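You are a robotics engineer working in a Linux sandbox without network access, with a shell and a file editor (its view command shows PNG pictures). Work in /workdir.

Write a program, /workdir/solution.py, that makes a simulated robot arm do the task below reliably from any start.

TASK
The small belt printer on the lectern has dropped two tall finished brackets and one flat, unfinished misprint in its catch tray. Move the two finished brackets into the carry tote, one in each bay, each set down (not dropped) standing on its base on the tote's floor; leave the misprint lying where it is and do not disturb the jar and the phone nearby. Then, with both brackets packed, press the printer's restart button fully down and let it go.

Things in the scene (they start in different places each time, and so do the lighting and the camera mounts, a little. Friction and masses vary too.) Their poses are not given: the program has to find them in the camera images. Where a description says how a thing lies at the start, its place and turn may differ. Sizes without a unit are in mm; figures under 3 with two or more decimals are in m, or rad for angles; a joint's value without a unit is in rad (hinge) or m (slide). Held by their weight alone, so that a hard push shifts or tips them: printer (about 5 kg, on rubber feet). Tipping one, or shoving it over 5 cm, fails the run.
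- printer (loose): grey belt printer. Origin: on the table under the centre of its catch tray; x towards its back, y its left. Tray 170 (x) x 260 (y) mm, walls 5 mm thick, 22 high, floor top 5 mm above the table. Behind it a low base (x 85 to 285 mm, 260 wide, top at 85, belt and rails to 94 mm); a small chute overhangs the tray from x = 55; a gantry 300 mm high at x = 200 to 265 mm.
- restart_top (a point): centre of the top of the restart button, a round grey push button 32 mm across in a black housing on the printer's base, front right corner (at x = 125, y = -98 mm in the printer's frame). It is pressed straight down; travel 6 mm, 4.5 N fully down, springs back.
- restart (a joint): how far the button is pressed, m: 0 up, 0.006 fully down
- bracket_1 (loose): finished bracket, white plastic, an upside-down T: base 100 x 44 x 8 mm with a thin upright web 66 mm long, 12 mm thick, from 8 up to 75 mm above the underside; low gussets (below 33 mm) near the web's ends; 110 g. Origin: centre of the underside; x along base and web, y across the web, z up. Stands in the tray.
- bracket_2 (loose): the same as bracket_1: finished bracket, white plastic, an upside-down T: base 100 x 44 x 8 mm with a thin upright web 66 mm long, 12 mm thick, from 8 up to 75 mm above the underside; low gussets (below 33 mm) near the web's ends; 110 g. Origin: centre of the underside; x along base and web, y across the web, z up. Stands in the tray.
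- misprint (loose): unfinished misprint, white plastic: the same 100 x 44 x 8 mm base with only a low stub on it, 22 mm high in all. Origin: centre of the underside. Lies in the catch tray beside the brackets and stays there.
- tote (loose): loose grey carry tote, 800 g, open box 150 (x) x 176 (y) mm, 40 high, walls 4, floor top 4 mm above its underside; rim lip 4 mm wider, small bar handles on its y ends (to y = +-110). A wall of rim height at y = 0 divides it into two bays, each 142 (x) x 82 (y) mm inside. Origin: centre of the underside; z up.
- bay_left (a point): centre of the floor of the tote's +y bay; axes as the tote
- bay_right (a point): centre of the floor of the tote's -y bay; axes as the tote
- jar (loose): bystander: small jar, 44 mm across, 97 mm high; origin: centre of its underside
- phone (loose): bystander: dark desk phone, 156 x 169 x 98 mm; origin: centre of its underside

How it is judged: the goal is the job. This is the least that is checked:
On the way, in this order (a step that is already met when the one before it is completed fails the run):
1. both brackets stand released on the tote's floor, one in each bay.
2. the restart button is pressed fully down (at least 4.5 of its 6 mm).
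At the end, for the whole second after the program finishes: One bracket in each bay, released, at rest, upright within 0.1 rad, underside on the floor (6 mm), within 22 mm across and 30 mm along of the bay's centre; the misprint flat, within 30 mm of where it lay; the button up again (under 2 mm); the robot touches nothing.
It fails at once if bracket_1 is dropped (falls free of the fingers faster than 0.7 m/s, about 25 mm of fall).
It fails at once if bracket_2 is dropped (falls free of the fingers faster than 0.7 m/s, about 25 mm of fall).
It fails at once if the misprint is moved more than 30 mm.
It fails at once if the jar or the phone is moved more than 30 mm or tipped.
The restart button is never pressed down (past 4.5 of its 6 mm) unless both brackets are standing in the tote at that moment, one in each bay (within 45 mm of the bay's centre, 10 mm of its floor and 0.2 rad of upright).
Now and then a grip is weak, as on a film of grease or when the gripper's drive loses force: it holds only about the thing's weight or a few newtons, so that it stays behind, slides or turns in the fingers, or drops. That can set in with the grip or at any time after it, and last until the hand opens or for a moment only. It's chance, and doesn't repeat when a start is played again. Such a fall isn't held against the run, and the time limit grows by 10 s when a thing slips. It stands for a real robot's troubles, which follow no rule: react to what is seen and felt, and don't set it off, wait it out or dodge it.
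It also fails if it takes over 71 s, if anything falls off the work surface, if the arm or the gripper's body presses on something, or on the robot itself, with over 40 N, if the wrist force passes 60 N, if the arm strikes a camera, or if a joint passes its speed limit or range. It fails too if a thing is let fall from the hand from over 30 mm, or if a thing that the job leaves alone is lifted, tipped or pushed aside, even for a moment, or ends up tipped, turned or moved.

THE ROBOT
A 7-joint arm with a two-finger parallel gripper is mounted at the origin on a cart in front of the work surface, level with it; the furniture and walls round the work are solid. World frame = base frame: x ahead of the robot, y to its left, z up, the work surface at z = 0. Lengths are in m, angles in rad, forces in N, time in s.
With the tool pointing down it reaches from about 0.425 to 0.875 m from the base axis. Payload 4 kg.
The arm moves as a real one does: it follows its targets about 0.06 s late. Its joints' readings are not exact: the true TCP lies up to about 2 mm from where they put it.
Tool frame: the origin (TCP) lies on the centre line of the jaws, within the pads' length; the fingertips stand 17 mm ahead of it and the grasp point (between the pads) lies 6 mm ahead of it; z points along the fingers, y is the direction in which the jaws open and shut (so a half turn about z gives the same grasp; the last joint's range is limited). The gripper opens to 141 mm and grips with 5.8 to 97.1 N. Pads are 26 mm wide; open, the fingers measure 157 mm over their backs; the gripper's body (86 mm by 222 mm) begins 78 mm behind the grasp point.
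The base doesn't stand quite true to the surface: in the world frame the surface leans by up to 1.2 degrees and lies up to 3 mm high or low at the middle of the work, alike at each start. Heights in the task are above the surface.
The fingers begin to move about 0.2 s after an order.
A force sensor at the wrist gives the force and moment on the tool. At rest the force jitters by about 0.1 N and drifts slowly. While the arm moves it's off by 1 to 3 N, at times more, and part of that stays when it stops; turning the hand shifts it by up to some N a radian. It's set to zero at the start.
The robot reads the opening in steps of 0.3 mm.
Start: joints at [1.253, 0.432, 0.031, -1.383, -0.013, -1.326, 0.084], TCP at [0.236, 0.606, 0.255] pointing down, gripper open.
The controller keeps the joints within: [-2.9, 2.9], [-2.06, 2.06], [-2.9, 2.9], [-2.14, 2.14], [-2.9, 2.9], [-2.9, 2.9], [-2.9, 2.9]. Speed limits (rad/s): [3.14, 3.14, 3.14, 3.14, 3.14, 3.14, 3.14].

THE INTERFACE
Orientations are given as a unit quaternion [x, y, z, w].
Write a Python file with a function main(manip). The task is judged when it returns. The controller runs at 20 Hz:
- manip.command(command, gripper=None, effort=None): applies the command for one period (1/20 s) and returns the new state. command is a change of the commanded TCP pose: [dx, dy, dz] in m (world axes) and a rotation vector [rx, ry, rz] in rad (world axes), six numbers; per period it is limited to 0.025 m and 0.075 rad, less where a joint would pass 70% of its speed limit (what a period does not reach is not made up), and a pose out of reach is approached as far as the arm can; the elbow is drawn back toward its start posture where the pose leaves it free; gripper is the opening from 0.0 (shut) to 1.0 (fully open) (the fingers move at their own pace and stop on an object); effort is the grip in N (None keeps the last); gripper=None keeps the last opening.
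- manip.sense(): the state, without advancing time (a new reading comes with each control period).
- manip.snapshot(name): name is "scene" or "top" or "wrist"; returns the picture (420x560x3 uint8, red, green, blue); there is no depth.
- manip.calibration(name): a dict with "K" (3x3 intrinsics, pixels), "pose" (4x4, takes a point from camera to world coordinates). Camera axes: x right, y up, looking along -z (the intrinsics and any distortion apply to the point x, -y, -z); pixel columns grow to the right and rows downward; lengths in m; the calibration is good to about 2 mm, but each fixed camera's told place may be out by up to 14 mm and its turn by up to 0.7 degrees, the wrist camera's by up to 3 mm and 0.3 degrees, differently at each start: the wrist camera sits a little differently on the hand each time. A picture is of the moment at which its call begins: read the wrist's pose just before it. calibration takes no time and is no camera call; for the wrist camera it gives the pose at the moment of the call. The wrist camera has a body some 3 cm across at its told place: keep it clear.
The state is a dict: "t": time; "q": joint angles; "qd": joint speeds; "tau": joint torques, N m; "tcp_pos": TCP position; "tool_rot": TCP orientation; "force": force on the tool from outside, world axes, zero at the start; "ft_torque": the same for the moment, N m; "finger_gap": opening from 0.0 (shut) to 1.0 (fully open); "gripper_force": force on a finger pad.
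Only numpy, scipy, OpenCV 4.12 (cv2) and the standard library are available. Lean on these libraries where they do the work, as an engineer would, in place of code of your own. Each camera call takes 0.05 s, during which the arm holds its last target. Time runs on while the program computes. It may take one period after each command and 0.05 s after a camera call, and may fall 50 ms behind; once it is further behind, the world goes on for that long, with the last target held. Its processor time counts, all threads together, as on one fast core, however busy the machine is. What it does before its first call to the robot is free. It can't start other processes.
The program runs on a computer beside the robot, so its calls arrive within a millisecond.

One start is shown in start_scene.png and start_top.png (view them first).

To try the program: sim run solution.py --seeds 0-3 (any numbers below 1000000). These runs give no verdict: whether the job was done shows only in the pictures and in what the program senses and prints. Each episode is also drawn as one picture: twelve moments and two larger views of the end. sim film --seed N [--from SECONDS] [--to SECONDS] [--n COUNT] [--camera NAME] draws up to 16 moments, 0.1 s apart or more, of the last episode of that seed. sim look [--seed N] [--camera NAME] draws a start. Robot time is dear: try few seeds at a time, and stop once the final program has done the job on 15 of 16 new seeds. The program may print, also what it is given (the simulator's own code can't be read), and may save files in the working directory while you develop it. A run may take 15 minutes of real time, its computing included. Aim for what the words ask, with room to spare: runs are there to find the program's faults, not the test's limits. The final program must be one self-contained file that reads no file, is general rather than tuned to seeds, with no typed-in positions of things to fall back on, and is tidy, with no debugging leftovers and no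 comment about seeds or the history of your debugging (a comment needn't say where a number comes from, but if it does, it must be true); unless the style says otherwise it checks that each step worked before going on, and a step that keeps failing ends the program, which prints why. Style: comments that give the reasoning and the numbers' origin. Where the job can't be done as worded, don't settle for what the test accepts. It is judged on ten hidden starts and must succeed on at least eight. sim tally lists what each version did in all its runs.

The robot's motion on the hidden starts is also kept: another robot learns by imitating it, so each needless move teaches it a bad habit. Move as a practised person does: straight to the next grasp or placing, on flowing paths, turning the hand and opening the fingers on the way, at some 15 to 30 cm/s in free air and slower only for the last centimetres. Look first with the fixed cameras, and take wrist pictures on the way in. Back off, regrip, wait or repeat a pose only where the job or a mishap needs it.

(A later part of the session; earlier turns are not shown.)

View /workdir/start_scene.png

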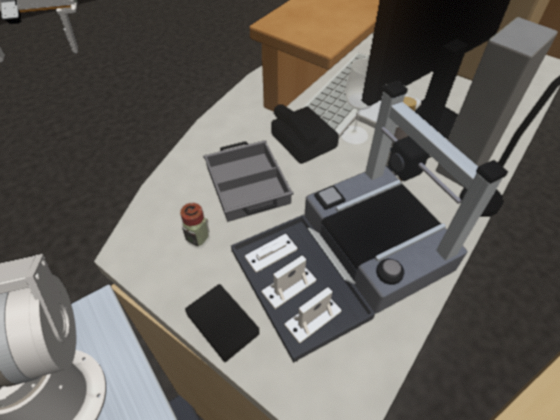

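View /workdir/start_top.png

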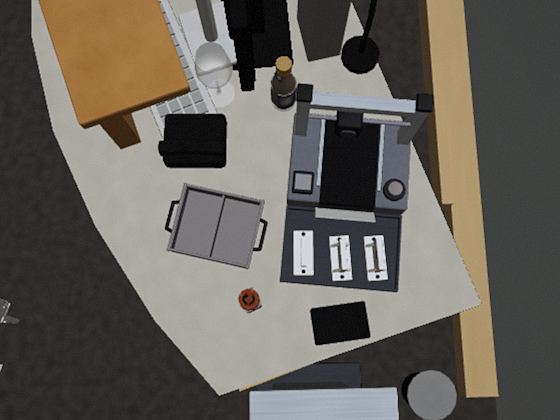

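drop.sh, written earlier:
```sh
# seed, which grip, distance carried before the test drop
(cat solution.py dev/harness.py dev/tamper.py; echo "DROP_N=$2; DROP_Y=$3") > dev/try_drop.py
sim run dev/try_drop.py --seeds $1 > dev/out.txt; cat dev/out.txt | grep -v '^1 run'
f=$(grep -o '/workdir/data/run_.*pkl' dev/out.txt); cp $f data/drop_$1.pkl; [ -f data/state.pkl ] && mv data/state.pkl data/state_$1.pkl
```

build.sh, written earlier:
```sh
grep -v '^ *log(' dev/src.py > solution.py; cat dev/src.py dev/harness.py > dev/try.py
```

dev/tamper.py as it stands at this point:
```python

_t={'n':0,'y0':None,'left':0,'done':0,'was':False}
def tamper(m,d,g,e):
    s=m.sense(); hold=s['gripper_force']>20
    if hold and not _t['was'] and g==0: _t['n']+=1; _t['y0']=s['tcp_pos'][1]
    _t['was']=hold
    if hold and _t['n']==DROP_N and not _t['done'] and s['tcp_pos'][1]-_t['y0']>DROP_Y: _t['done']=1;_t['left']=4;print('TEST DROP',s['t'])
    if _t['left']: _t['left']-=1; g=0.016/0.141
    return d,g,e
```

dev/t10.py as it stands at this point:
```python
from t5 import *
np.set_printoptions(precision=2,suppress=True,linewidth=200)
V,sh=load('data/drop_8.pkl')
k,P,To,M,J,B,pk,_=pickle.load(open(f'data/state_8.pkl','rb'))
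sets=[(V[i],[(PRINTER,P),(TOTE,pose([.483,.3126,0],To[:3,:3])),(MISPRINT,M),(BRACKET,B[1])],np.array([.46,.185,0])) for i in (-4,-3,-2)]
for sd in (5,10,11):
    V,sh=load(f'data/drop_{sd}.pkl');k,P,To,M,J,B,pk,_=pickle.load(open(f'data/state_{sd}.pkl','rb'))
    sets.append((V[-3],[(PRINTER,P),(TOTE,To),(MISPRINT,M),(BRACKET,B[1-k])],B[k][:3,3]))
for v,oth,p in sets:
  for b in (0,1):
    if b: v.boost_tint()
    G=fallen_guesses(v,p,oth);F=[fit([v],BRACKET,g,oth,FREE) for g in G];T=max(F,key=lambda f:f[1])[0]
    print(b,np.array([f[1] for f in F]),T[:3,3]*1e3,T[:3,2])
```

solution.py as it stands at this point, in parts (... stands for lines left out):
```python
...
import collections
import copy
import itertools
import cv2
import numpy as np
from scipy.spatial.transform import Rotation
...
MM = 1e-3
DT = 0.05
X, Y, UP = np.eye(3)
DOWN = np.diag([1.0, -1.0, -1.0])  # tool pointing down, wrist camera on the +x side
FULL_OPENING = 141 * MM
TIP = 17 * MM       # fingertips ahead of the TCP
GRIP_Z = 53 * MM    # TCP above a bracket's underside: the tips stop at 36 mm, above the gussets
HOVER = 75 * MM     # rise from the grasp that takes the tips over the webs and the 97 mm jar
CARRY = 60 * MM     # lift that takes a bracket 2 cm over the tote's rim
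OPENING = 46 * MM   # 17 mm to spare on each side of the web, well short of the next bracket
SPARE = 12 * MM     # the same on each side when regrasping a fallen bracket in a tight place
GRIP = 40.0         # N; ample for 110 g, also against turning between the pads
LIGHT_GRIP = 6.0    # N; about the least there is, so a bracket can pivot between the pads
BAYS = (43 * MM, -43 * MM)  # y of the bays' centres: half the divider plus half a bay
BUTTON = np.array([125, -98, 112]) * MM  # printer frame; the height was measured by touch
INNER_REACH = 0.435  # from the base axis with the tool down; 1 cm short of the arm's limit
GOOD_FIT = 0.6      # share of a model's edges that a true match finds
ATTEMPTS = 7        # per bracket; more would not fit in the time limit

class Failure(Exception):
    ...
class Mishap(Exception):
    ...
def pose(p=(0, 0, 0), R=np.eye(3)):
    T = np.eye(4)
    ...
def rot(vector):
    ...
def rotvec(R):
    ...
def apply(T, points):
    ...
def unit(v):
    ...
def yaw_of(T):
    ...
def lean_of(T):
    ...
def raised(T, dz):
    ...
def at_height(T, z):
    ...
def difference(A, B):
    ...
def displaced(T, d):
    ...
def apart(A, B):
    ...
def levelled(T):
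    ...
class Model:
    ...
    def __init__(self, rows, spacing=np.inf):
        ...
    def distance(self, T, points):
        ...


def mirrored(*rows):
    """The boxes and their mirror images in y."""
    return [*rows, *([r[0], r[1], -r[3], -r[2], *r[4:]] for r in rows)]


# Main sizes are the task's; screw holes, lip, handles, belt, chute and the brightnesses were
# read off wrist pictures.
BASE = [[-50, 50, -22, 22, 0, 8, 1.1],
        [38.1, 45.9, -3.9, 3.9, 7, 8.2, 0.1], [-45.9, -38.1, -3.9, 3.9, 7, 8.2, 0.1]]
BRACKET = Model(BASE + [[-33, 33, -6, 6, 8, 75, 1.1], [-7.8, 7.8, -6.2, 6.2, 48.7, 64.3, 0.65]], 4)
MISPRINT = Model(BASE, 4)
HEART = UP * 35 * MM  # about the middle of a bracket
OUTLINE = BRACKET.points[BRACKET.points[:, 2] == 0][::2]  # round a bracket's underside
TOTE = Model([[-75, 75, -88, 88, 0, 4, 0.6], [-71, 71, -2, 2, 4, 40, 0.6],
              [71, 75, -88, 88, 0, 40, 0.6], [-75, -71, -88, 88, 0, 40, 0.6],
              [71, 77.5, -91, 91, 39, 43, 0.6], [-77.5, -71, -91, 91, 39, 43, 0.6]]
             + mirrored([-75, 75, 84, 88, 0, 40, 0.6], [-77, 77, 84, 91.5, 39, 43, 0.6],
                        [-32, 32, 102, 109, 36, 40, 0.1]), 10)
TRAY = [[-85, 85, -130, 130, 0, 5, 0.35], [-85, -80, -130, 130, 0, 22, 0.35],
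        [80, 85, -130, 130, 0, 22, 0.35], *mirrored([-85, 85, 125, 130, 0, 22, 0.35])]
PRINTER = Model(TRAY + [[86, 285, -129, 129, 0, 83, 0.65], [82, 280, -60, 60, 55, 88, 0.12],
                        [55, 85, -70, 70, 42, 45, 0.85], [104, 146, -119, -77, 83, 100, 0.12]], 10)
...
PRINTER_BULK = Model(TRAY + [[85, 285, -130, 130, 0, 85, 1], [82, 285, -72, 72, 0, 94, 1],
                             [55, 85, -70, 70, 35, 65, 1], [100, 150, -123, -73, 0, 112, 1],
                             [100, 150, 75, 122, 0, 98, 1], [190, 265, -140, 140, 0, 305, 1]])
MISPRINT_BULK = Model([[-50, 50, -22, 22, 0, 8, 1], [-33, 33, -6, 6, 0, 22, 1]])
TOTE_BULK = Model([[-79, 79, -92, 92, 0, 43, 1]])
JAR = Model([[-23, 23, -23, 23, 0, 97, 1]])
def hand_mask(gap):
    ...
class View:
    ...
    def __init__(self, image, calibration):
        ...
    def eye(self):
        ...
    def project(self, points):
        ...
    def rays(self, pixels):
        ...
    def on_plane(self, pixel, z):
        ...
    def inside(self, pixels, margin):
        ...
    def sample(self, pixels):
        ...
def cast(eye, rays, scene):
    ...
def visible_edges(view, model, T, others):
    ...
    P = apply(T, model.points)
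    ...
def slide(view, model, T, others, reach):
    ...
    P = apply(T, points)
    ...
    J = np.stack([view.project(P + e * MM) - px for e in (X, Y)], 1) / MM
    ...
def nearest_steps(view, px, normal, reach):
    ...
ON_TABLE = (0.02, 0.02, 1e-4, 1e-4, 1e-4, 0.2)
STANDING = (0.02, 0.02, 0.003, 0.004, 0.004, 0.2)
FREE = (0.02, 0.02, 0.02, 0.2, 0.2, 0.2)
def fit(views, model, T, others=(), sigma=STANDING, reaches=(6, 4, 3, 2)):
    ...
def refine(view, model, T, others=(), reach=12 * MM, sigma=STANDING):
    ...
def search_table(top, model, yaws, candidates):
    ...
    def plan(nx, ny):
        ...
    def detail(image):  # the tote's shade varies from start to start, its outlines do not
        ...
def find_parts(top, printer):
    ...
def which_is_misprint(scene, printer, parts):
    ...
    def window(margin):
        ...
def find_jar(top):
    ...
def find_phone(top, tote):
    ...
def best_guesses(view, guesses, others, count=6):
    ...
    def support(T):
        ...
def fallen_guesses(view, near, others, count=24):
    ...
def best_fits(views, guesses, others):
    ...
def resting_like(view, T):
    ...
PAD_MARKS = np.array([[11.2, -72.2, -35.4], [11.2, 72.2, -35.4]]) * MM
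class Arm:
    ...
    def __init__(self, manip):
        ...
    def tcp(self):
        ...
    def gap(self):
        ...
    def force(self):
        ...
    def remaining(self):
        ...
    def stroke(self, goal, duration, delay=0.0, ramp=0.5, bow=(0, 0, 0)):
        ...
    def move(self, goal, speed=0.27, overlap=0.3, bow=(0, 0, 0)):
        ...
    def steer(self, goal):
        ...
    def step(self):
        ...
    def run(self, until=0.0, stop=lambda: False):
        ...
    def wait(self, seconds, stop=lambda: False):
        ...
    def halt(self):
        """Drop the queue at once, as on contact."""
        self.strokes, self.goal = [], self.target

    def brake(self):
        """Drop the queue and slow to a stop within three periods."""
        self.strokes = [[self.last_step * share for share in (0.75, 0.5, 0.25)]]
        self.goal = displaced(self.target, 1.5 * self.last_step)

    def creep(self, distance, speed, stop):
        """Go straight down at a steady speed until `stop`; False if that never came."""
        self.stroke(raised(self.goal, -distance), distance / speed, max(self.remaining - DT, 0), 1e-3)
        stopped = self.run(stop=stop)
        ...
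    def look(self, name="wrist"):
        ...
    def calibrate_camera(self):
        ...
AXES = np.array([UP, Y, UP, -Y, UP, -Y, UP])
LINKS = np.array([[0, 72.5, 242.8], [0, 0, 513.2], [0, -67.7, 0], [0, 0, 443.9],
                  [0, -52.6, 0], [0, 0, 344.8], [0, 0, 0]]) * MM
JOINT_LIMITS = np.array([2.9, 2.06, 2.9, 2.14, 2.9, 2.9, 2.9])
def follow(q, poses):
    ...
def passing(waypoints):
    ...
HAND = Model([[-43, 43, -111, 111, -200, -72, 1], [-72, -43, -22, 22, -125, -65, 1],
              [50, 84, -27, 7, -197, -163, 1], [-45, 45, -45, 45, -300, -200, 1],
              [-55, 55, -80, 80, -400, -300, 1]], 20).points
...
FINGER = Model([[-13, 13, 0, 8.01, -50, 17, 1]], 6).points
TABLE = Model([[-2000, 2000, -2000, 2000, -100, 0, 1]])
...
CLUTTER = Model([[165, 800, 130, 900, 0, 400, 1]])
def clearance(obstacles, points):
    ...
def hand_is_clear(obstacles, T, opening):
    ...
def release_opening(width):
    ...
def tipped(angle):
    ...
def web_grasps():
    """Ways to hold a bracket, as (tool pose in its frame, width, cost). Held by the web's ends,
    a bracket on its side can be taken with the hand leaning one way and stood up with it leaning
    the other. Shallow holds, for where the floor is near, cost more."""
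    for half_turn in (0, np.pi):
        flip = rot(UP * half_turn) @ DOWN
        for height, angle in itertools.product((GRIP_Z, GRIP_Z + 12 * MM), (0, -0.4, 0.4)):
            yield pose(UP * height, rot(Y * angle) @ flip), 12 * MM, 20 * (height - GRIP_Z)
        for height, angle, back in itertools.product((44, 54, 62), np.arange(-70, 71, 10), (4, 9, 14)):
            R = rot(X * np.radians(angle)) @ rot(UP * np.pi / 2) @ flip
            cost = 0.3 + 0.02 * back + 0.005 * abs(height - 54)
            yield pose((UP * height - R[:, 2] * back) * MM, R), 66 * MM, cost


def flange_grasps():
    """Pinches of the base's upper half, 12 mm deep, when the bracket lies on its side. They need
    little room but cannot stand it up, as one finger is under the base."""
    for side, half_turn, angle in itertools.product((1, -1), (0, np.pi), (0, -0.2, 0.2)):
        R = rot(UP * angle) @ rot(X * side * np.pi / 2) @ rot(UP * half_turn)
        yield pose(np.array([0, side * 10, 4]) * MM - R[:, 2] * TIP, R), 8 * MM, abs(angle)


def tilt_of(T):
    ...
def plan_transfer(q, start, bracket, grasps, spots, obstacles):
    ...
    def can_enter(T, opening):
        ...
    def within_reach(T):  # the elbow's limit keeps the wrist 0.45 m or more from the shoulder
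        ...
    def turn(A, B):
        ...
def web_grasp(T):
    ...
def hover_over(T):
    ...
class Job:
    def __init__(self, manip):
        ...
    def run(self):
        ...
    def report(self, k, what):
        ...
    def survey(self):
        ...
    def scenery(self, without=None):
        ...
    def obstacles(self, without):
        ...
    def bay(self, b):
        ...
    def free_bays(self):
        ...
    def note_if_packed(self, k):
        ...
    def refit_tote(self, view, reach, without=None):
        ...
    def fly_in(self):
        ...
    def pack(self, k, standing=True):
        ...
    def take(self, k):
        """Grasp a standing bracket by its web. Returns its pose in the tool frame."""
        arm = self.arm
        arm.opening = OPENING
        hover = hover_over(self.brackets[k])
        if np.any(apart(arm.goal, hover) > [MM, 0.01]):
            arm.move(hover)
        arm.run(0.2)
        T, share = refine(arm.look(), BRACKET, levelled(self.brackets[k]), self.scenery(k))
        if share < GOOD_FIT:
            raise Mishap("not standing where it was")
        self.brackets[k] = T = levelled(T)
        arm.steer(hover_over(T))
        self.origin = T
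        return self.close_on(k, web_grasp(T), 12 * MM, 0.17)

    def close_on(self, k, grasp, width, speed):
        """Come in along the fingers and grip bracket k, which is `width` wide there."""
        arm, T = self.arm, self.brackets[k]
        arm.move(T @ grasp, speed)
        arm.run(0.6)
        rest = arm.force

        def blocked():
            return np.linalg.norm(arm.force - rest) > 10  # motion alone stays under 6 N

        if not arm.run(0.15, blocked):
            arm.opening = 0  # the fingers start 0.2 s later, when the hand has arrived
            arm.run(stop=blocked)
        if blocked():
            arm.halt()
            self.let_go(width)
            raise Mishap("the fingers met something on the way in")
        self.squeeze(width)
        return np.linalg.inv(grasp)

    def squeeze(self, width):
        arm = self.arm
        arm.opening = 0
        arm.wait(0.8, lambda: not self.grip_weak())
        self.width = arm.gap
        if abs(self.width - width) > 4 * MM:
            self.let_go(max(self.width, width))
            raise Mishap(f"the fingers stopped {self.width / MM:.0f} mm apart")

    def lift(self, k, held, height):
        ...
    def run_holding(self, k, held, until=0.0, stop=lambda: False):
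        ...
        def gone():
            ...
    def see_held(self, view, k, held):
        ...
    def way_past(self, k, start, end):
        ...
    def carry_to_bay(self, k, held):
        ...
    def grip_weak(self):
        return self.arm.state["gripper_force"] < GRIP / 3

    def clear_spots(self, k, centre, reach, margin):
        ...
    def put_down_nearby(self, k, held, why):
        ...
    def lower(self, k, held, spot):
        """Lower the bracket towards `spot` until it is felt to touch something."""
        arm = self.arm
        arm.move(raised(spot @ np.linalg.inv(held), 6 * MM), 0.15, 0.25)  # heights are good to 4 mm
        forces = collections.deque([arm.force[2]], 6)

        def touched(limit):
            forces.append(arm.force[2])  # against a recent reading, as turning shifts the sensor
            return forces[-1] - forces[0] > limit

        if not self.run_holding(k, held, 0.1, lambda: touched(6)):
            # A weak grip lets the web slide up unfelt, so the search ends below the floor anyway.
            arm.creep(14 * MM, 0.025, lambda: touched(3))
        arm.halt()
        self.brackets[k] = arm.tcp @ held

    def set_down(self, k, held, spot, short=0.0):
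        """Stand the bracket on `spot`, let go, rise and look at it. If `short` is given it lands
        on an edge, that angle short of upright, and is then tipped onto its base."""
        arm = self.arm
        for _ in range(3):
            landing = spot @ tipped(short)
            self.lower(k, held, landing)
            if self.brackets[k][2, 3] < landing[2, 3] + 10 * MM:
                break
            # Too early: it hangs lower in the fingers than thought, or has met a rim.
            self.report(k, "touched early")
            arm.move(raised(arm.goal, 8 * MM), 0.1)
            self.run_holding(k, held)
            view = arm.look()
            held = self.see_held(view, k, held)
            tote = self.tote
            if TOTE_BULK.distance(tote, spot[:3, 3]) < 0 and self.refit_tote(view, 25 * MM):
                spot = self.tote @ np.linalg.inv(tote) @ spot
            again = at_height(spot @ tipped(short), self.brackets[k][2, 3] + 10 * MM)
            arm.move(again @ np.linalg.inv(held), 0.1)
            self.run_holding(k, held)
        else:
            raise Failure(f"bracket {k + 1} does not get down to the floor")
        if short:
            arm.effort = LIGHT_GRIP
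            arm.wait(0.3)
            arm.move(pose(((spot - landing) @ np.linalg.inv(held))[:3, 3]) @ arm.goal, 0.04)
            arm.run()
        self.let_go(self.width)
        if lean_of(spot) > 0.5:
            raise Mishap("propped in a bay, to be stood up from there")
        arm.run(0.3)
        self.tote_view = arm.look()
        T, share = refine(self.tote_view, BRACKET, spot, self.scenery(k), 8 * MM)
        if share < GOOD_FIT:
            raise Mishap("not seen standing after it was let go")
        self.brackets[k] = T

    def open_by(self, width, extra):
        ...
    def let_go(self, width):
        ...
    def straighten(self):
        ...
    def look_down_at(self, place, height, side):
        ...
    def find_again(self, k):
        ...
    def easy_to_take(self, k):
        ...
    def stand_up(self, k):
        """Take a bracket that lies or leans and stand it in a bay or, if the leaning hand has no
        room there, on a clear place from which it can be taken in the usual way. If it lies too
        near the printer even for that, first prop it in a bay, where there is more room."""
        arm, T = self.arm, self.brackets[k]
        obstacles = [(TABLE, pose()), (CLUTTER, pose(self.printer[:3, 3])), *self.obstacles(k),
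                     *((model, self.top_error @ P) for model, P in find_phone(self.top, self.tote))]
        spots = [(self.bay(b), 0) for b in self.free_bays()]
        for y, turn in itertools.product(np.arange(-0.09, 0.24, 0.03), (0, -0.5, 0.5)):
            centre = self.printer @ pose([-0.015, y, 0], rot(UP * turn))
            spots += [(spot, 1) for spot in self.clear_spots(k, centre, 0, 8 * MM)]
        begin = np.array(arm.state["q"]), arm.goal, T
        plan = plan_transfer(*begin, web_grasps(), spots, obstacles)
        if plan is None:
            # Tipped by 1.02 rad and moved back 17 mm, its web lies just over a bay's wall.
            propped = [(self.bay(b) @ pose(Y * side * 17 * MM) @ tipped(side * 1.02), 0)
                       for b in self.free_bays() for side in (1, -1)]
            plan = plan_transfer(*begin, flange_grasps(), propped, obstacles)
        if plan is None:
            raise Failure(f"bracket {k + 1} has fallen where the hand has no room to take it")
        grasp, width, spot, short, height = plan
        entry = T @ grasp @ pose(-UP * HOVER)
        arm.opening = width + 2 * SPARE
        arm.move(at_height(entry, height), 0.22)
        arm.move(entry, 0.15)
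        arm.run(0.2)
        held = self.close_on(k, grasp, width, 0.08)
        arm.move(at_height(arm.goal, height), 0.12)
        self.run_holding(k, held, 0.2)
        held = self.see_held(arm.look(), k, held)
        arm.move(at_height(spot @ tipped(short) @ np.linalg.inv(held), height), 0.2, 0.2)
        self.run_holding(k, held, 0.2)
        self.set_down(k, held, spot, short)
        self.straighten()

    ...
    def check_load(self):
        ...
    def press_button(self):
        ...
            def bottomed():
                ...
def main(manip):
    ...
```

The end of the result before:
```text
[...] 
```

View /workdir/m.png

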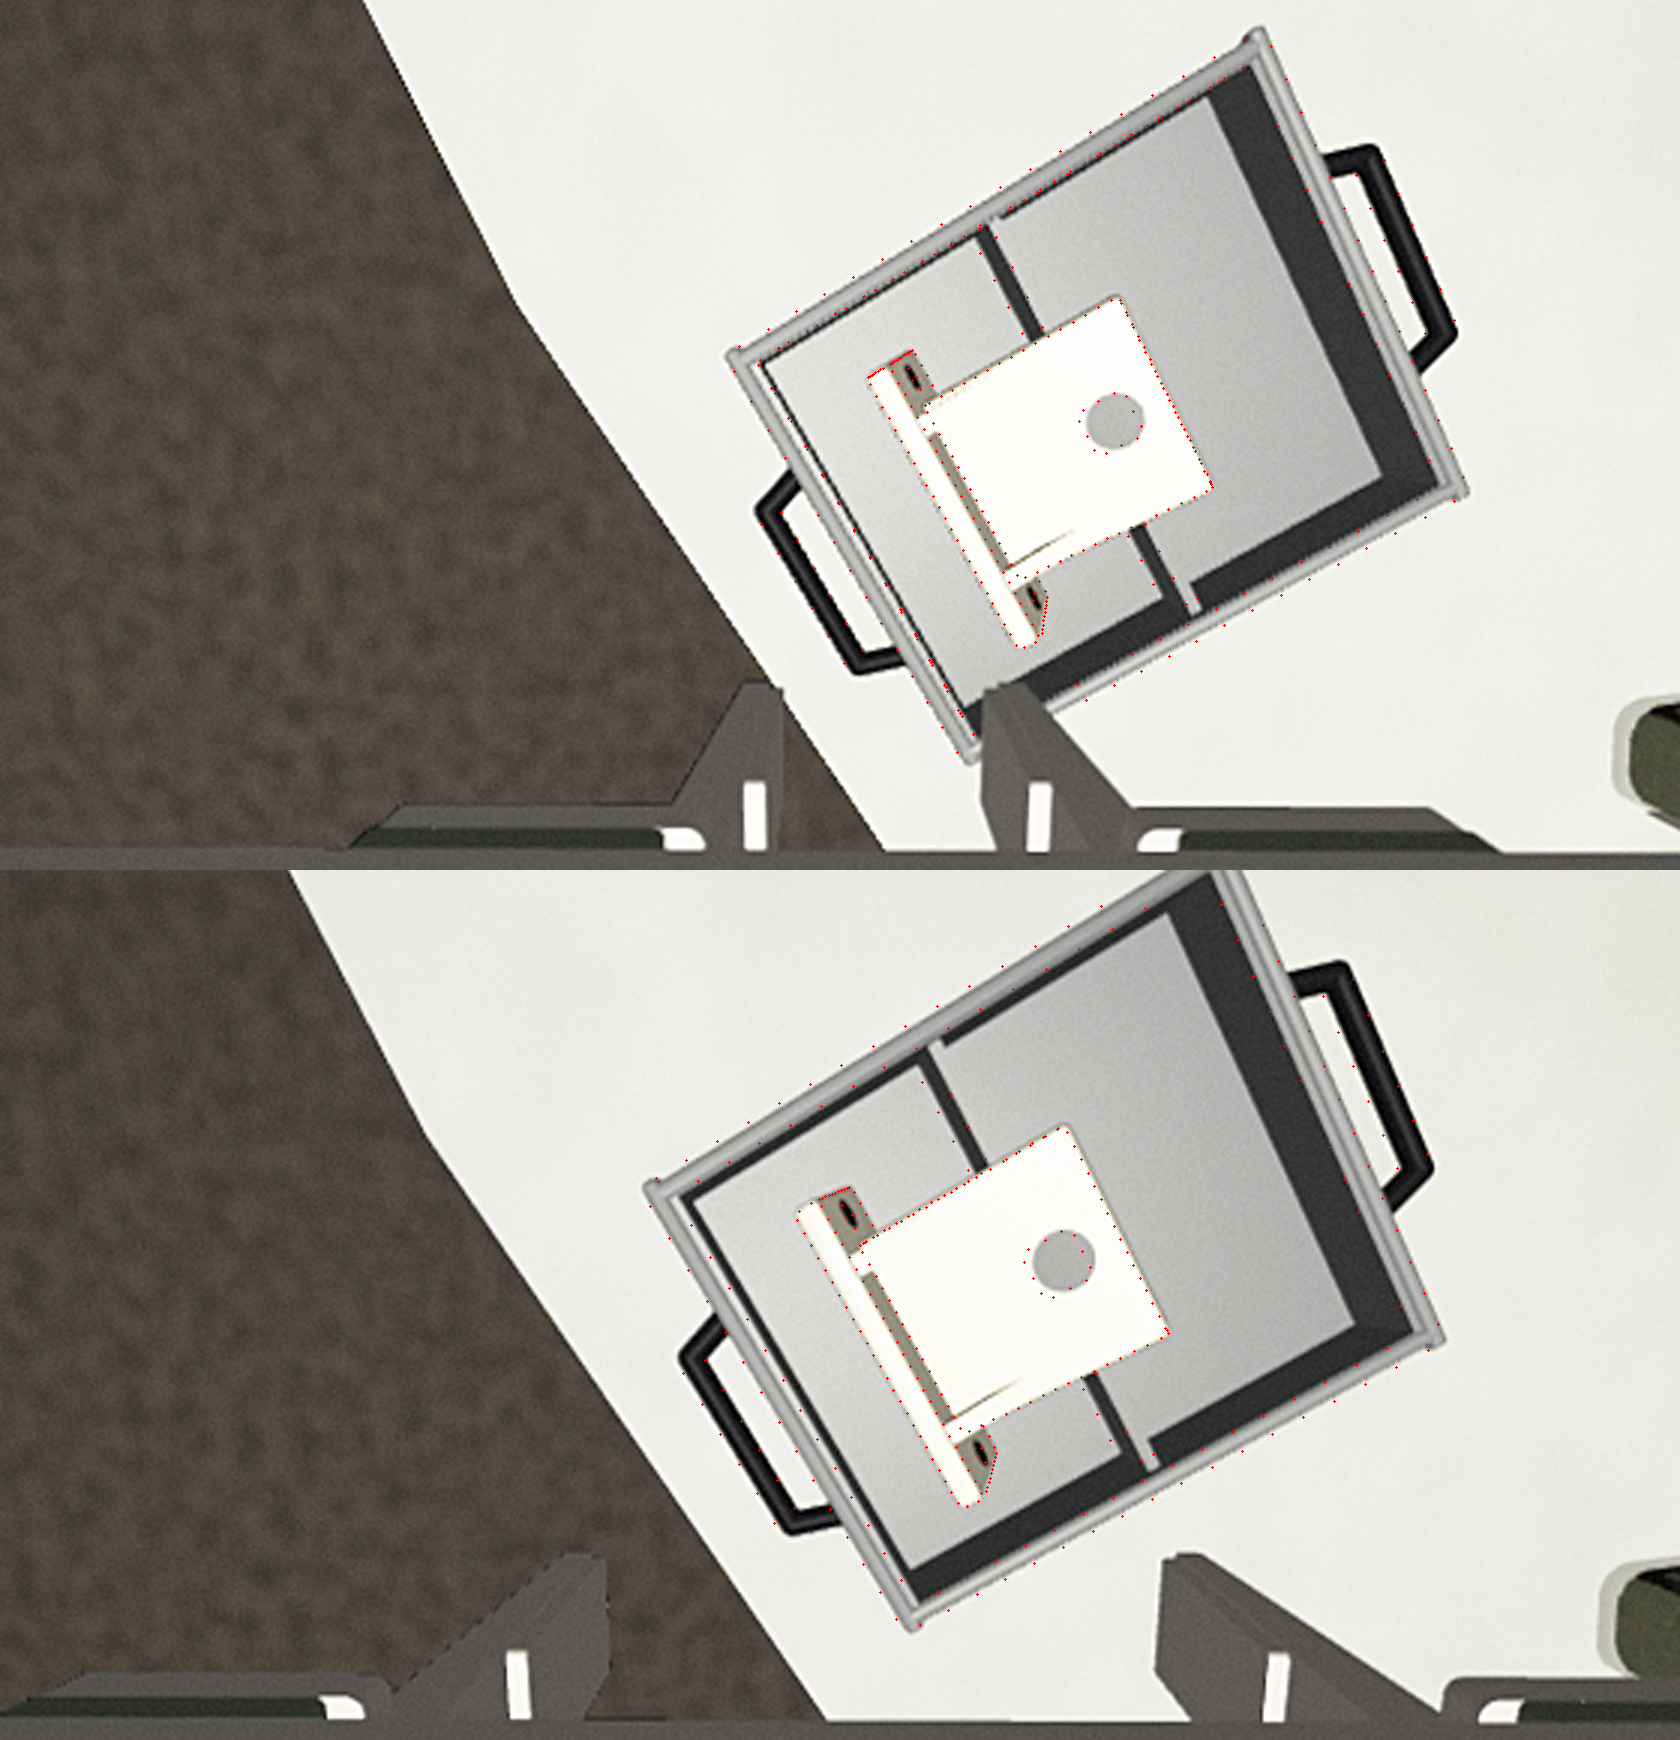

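```bash
cd /workdir; python3 - <<'E'
s=open('dev/src.py').read()
def R(a,b):
    global s
    assert s.count(a)==1,(a,s.count(a)); s=s.replace(a,b)
def between(a,b,new):
    global s
    i=s.index(a);j=s.index(b,i);s=s[:i]+new+s[j:]
between("GRIP = 40.0","LIGHT_GRIP","GRIP = 16.0         # N; ample for 110 g, yet on a bump the web slides before the wrist feels 60 N\n")
R("< GRIP / 3","< GRIP / 2")
R("[-71, 71, -2, 2, 4, 40, 0.6]","[-71, 71, -2, 2, 4, 36, 0.6]")
R("screw holes, lip, handles, belt, chute and the brightnesses were\n# read off wrist pictures.","holes, lip, divider height, handles, belt, chute and the\n# brightnesses were read off wrist pictures.")
R("(44, 54, 62)","(44, 54, 62, 68)")
R("12 mm deep","10 mm deep");R("side * 10, 4]","side * 12, 4]")
R('''        """Drop the queue at once, as on contact."""
        self.strokes, self.goal = [], self.target
''','''        self.strokes, self.goal = [], self.target

    def recoil(self):
        """On an unexpected contact: take back what the target has run ahead of the hand, which
        would otherwise press on at some 10 N a millimetre."""
        self.halt()
        heading = unit(self.last_step[:3] + 1e-9)
        ahead = max(heading @ (self.target - self.tcp)[:3, 3], 0)
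        self.stroke(pose(-heading * ahead) @ self.goal, DT)
        self.step()
''')
R("""        if not self.run_holding(k, held, 0.1, lambda: touched(6)):
""","""        if self.run_holding(k, held, 0.1, lambda: touched(6)):
            arm.recoil()
        else:
""")
R("""lambda: touched(3))
        arm.halt()
""","""lambda: touched(3))
""")
between("    def close_on(","    def squeeze",'''    def close_on(self, k, grasp, width, slow=0.0):
        """Come in along the fingers, creeping over the last `slow`, and grip bracket k, which is
        `width` wide there. Returns its pose in the tool frame."""
        arm, T = self.arm, self.brackets[k] @ grasp
        arm.move(T @ pose(-UP * slow), 0.17)
        if slow:
            arm.move(T, 0.025, 0.15)
        rest = arm.force

        def blocked():
            return np.linalg.norm(arm.force - rest) > 10  # motion alone stays under 6 N

        if not arm.run(0.15, blocked):
            arm.opening = 0  # the fingers start 0.2 s later, when the hand has arrived
            arm.run(stop=blocked)
        if blocked():
            arm.recoil()
            self.let_go(width)
            raise Mishap("the fingers met something on the way in")
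        self.squeeze(width)
        return np.linalg.inv(grasp)

''')
R("web_grasp(T), 12 * MM, 0.17)","web_grasp(T), 12 * MM)")
R("width, 0.08)","width, slow=20 * MM)")
R("""                    self.brackets[k] = T
                    return
        raise""","""                    self.brackets[k] = raised(T, max(-gap, 0))
                    return
        raise""")
R("""            plan = plan_transfer(*begin, flange_grasps(), propped""","""            propped = [p for p in propped if p[0][:3, 2] @ T[:3, 2] < 0.8 or apart(p[0], T)[0] > 0.03]
            plan = plan_transfer(*begin, flange_grasps(), propped""")
open('dev/src.py','w').write(s)
E
bash dev/build.sh; bash dev/drop.sh 8 1 0.05 | grep -v "jar\|way"; bash dev/drop.sh 10 2 0.1 | sed -n '1,2p;14,$p'
```

```text
seed 8: ran (21.18 s, 0.23 s of it while the program computed)
  peaks (forces smoothed over 0.04 s; joint_speed as a share of its limit): {'wrist_N': 19.06, 'joint_speed': 0.19}
  printed:
    printer [477.1, -56.6, 1.2, 0.0, -0.0, -0.9] 0.807
    tote [484.3, 312.0, -0.7, 0.0, -0.0, 30.1] 0.84
    bracket [452.0, 23.6, 5.0, 0.0, 0.0, -6.6] [454.0, 24.7, 4.6, 0.1, -0.0, -6.3] 0.889
    held [0.9, 0.1, 56.1, 179.5, 0.2, -2.7] 0.926
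    held [0.4, 0.2, 59.0, 179.5, 0.2, -2.8] 0.94
    tote [482.6, 312.9, -0.2, 0.0, -0.0, 30.2] 0.894
    touch [461.0, 350.1, 3.8, 0.0, 0.0, 30.2] [460.8, 349.2, 6.0, -0.1, 0.1, 30.2]
    placed [460.5, 349.4, 2.2, -0.0, -0.0, 30.1] 0.969
    bracket [451.1, -56.3, 5.0, 0.0, 0.0, -3.6] [452.3, -55.6, 6.0, 0.1, -0.0, -3.7] 0.865
    held [0.2, -0.1, 55.2, 179.6, 0.4, -2.0] 0.94
    held [-0.5, 0.2, 58.2, 179.6, -0.1, -2.0] 0.962
    tote [483.0, 312.8, 0.6, 0.0, -0.0, 30.4] 0.931
    touch [504.7, 275.7, 4.6, 0.0, 0.0, 30.4] [505.0, 273.9, 5.6, -0.2, 0.1, 30.4]
    placed [504.3, 273.7, 2.8, 0.0, 0.0, 30.0] 0.915
    check [460.5, 351.0, 2.6, -0.0, -0.0, 29.9] 0.846
    press [606.3, -156.1, 130.5, 178.9, -1.0, 18.8] [606.5, -156.1, 124.2, 178.9, -0.9, 18.6] 1.0 [[133.728, 132.979, 132.216, 131.45, 130.719, 130.118, 129.418, 128.7, 127.981, 127.255, 126.527, 125.798, 125.071, 124.46], [0.681, 0.494, 0.663, 0.348, 1.575, 2.012, 2.319, 2.603, 2.937, 3.589, 4.292, 4.618, 4.829, 9.041]]
    Both brackets are packed and the printer is restarted.
    /workdir/data/run_17602313.pkl
seed 8 drawn, picture: /workdir/pics/film_33_8.png
seed 10: ran (21.55 s, 0.35 s of it while the program computed)
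  peaks (forces smoothed over 0.04 s; joint_speed as a share of its limit): {'wrist_N': 17.39, 'joint_speed': 0.19}
    bracket [501.6, -56.3, 5.0, 0.0, 0.0, 1.4] [502.2, -56.5, 4.1, 0.0, -0.0, 0.8] 0.951
    way 0.0 [-0.0, -0.0, 0.0]
    held [1.5, -0.2, 52.1, 179.7, 0.2, -2.4] 0.914
    held [0.7, -0.0, 54.3, 179.8, -0.1, -2.1] 0.94
    tote [472.9, 284.2, 1.3, 0.0, -0.1, 20.8] 0.796
    touch [488.1, 244.0, 5.4, 0.0, 0.0, 20.8] [487.8, 243.0, 2.2, -0.1, 0.1, 20.9]
    placed [487.9, 243.8, 2.8, 0.0, -0.0, 20.9] 0.981
    check [450.6, 323.6, 2.0, -0.0, -0.0, 20.5] 0.829
    press [639.1, -177.4, 130.5, 177.8, -11.7, 18.7] [639.1, -178.1, 124.5, 177.8, -11.7, 18.5] 1.0 [[133.757, 133.013, 132.246, 131.472, 130.78, 130.171, 129.501, 128.785, 128.057, 127.335, 126.605, 125.876, 125.144, 124.655], [0.852, 1.308, 1.666, 1.16, 2.709, 2.817, 3.11, 3.234, 4.212, 4.619, 4.79, 5.434, 6.044, 10.046]]
    Both brackets are packed and the printer is restarted.
    /workdir/data/run_17638120.pkl
seed 10 drawn, picture: /workdir/pics/film_34_10.png
```

```bash
cd /workdir; sed -i 's/^GRIP = 16.0 /GRIP = 20.0 /; s/np.linalg.inv(held), 6 \* MM), 0.15, 0.25)  # heights are good to 4 mm/np.linalg.inv(held), 7 * MM), 0.15, 0.25)  # room for errors of height/; s/arm.creep(14 \* MM, 0.025/arm.creep(15 * MM, 0.025/' dev/src.py; sed -i "s/\['gripper_force'\]>20/['gripper_force']>12/" dev/tamper.py; bash dev/build.sh;  bash dev/drop.sh 8 1 0.05 | grep -v "jar\|way"|cut -c1-200; bash dev/drop.sh 10 2 0.1 | sed -n '1,2p;14,$p'|cut -c1-200
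```

```text
seed 8: ran (22.89 s, 0.29 s of it while the program computed)
  peaks (forces smoothed over 0.04 s; joint_speed as a share of its limit): {'wrist_N': 22.0, 'joint_speed': 0.19}
  printed:
    printer [477.1, -56.5, 1.3, -0.0, -0.0, -0.9] 0.8
    tote [484.3, 312.0, -0.8, 0.0, -0.0, 30.1] 0.817
    bracket [452.0, 23.7, 5.0, 0.0, 0.0, -6.6] [454.0, 24.7, 4.6, 0.1, -0.0, -6.3] 0.876
    4.7 s, bracket 1: weak grip at lift-off, gripping again
    held [-2.3, -0.1, 54.2, 179.7, 0.6, -1.7] 0.925
    held [-2.7, 0.1, 56.7, 179.7, -0.0, -1.8] 0.904
    tote [482.6, 312.9, -0.1, 0.0, -0.0, 30.3] 0.901
    touch [461.0, 350.0, 3.9, 0.0, 0.0, 30.3] [460.5, 349.2, 3.8, -0.1, 0.1, 30.3]
    placed [457.8, 348.0, 2.1, -0.0, -0.0, 30.2] 0.99
    bracket [451.1, -56.3, 5.0, 0.0, 0.0, -3.6] [452.3, -55.6, 5.9, 0.1, -0.0, -3.7] 0.865
    held [0.2, -0.1, 55.1, 179.5, 0.4, -2.1] 0.941
    held [-0.6, 0.2, 57.9, 179.7, -0.2, -1.8] 0.922
    tote [483.0, 312.7, 0.7, 0.0, -0.0, 30.3] 0.923
    touch [504.7, 275.6, 4.7, 0.0, 0.0, 30.3] [505.0, 273.9, 5.4, -0.1, 0.1, 30.3]
    placed [504.3, 273.7, 2.8, 0.0, 0.0, 29.9] 0.88
    check [457.9, 349.7, 2.5, -0.0, -0.0, 30.0] 0.831
    press [606.3, -156.0, 130.5, 178.9, -1.0, 18.8] [606.6, -156.1, 124.1, 178.9, -0.9, 18.7] 1.0 [[132.977, 132.213, 131.449, 130.716, 130.121, 129.422, 128.707, 127.98, 127.255, 126.526, 125.802, 12
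    Both brackets are packed and the printer is restarted.
    /workdir/data/run_17693900.pkl
seed 8 drawn, picture: /workdir/pics/film_35_8.png
seed 10: ran (32.42 s, 4.12 s of it while the program computed)
  peaks (forces smoothed over 0.04 s; joint_speed as a share of its limit): {'wrist_N': 17.43, 'joint_speed': 0.25}
    bracket [501.6, -56.2, 5.0, 0.0, 0.0, 1.4] [502.4, -56.5, 4.3, 0.1, -0.0, 0.7] 0.937
    way 0.0 [-0.0, -0.0, 0.0]
    held [1.3, -0.2, 52.4, 179.7, 0.2, -2.3] 0.926
    TEST DROP 13.0583
    13.3 s, bracket 2: the grip has gone weak
    nearby [487.8, 151.3, 64.3, -0.0, -0.0, 14.6] [487.8, 151.3, -0.0, 0.0, 0.0, 14.6]
    13.6 s, bracket 2: slipped out of the fingers
    quick [499.3, 141.1, 3.8, -0.1, -0.0, 11.1] 0.77
    tote [467.2, 282.6, 1.5, 0.0, -0.1, 21.0] 0.929
    fallen [0.5, 0.143, -0.0] [-0.008, -0.013, 1.0] 0.871 -0.001
    plan [0.0, 0.0, 53.0, 180.0, 0.0, 0.0] 0.012 [482.6, 242.5, 5.5, 0.0, 0.0, 21.0] 0.0 0.15 0.015 0.0
    held [-0.6, 0.4, 61.5, 179.6, -0.0, -1.6] 0.962
    touch [482.6, 242.5, 5.5, 0.0, 0.0, 21.0] [482.1, 241.5, -1.0, -0.1, 0.1, 21.1]
    placed [482.5, 242.3, 2.9, 0.0, -0.0, 21.1] 0.99
    check [450.8, 323.7, 2.1, -0.0, -0.0, 20.7] 0.813
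    press [639.1, -177.3, 130.5, 177.8, -11.7, 18.7] [639.2, -178.0, 124.5, 177.8, -11.7, 18.5] 1.0 [[133.752, 133.01, 132.249, 131.474, 130.782, 130.176, 129.502, 128.788, 128.065, 127.336, 126.603, 
    Both brackets are packed and the printer is restarted.
    /workdir/data/run_17749250.pkl
seed 10 drawn, picture: /workdir/pics/film_36_10.png
```

```bash
cd /workdir; python3 - <<'E'
import pickle,numpy as np
_,log=pickle.load(open('data/drop_8.pkl','rb'))
print([(round(s['t'],2),round(float(np.linalg.norm(s['force'])),1)) for d,g,s in log if np.linalg.norm(s['force'])>7])
E
bash dev/drop.sh 8 1 0.05 | grep -v "jar\|way"|cut -c1-200; bash dev/drop.sh 1 2 0.12 | sed -n '1,2p;14,$p'|cut -c1-200
```

```text
[(9.24, 17.5), (9.34, 9.3), (9.39, 10.5), (9.44, 10.9), (16.64, 14.6), (16.69, 16.0), (16.74, 15.9), (16.79, 16.1), (20.79, 9.3), (20.84, 13.7), (20.89, 16.9), (20.94, 19.2), (20.99, 21.4), (21.04, 22.9), (21.09, 18.5)]
seed 8: ran (32.24 s, 3.74 s of it while the program computed)
  peaks (forces smoothed over 0.04 s; joint_speed as a share of its limit): {'wrist_N': 21.48, 'joint_speed': 0.24}
  printed:
    printer [477.1, -56.6, 1.2, 0.0, -0.0, -0.9] 0.807
    tote [484.3, 312.0, -0.9, 0.0, -0.0, 30.1] 0.832
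    bracket [452.0, 23.7, 5.0, 0.0, 0.0, -6.6] [454.0, 24.7, 4.6, 0.1, -0.0, -6.3] 0.876
    held [0.1, -0.1, 54.3, 179.7, 0.6, -2.0] 0.902
    TEST DROP 5.5667
    5.8 s, bracket 1: the grip has gone weak
    nearby [458.4, 187.0, 63.8, 0.0, 0.0, 11.9] [458.4, 157.0, -0.0, 0.0, 0.0, 11.9]
    6.1 s, bracket 1: slipped out of the fingers
    quick [431.2, 190.4, 5.0, -0.0, -0.0, 9.8] 0.375
    tote [483.0, 313.0, 0.1, 0.0, -0.0, 30.3] 0.975
    fallen [0.476, 0.169, 0.001] [-0.005, 0.005, 1.0] 0.714 0.001
    plan [0.0, 0.0, 53.0, 180.0, 0.0, 0.0] 0.012 [461.3, 350.2, 4.1, 0.0, 0.0, 30.3] 0.0 0.15 0.007 0.0
    held [0.3, 0.2, 60.7, 179.7, 0.1, -1.8] 0.96
    touch [461.3, 350.2, 4.1, 0.0, 0.0, 30.3] [460.7, 349.0, -1.7, -0.2, 0.1, 30.5]
    placed [460.8, 349.6, 2.2, -0.0, -0.0, 30.4] 0.991
    bracket [451.1, -56.3, 5.0, 0.0, 0.0, -3.6] [452.2, -55.6, 6.1, 0.1, -0.0, -3.7] 0.855
    held [0.2, -0.0, 55.3, 179.5, 0.4, -2.0] 0.94
    held [-0.5, 0.2, 58.3, 179.7, -0.1, -1.9] 0.95
    tote [483.0, 312.7, 0.8, 0.0, -0.0, 30.3] 0.93
    touch [504.7, 275.6, 4.7, 0.0, 0.0, 30.3] [504.8, 274.2, 5.7, -0.1, 0.1, 30.4]
    placed [504.3, 274.1, 2.9, 0.0, 0.0, 30.2] 0.887
    check [460.8, 351.3, 2.5, -0.0, -0.0, 30.1] 0.878
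    press [606.3, -156.1, 130.5, 178.9, -1.0, 18.8] [606.5, -156.2, 124.1, 178.9, -0.9, 18.7] 1.0 [[132.973, 132.21, 131.454, 130.715, 130.12, 129.424, 128.708, 127.988, 127.263, 126.535, 125.808, 125
    Both brackets are packed and the printer is restarted.
    /workdir/data/run_17814739.pkl
seed 8 drawn, picture: /workdir/pics/film_37_8.png
seed 1: ran (55.36 s, 6.96 s of it while the program computed)
  peaks (forces smoothed over 0.04 s; joint_speed as a share of its limit): {'wrist_N': 16.72, 'joint_speed': 0.45}
    bracket [461.7, -121.7, 5.0, 0.0, 0.0, -7.5] [463.5, -124.0, 4.3, 0.0, -0.0, -6.3] 0.898
    way 0.04 [0.024, -0.002, -0.0]
    held [0.8, -0.2, 54.1, 179.8, -0.1, -2.5] 0.951
    TEST DROP 13.7333
    14.0 s, bracket 2: the grip has gone weak
    nearby [505.3, 101.5, 104.5, -0.0, 0.0, 3.1] [505.3, 131.5, 0.0, 0.0, 0.0, 3.1]
    14.3 s, bracket 2: slipped out of the fingers
    quick [530.3, 134.4, 5.0, -0.0, 0.0, 3.0] 0.102
    tote [488.3, 334.9, 0.7, 0.0, -0.0, 11.2] 0.781
    fallen [0.557, 0.135, 0.024] [-0.206, 0.955, -0.215] 0.939 0.0
    plan [0.0, 29.0, 4.0, 0.0, -127.3, 127.3] 0.008 [497.9, 286.3, 23.4, 8.1, -83.0, -148.4] 0.0 0.15 0.217 0.551
    21.4 s, bracket 2: slipped out of the fingers
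    tote [488.2, 334.5, 1.0, 0.0, -0.1, 11.2] 0.85
    fallen [0.556, 0.132, 0.025] [-0.208, 0.954, -0.216] 0.933 0.001
    plan [0.0, 29.0, 4.0, 0.0, -127.3, 127.3] 0.008 [497.8, 286.0, 23.7, 8.2, -83.0, -148.4] 0.0 0.15 0.218 0.551
    held [-0.2, 3.4, 28.6, 1.9, 126.5, -126.2] 0.797
    touch [497.8, 286.0, 23.7, 8.2, -83.0, -148.4] [497.8, 284.5, 26.2, 8.0, -83.1, -148.3]
    32.5 s, bracket 2: propped in a bay, to be stood up from there
    tote [487.8, 333.6, 0.8, 0.0, -0.1, 11.1] 0.944
    fallen [0.495, 0.288, 0.024] [-0.175, 0.921, 0.347] 0.777 -0.002
    plan [0.0, 2.0, 65.5, 110.4, 110.4, -29.6] 0.066 [496.1, 291.4, 4.7, -0.0, -0.0, -168.9] 0.0 0.15 0.693 0.524
    held [30.8, -0.2, 60.9, -110.4, -109.1, 30.2] 0.826
    touch [496.1, 291.4, 4.7, -0.0, -0.0, -168.9] [494.5, 294.3, 7.0, -0.0, 0.4, -168.5]
    placed [496.5, 293.2, 5.1, 0.1, 0.0, -166.4] 0.856
    check [480.5, 379.2, 4.0, 0.0, -0.0, 11.1] 0.875
    press [614.2, -149.6, 130.5, 178.4, -7.0, 18.8] [614.3, -150.2, 124.5, 178.3, -7.0, 18.6] 1.0 [[133.794, 133.032, 132.257, 131.482, 130.761, 130.177, 129.477, 128.771, 128.052, 127.329, 126.6, 125
    Both brackets are packed and the printer is restarted.
    /workdir/data/run_17906885.pkl
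seed 1 drawn, picture: /workdir/pics/film_38_1.png
```

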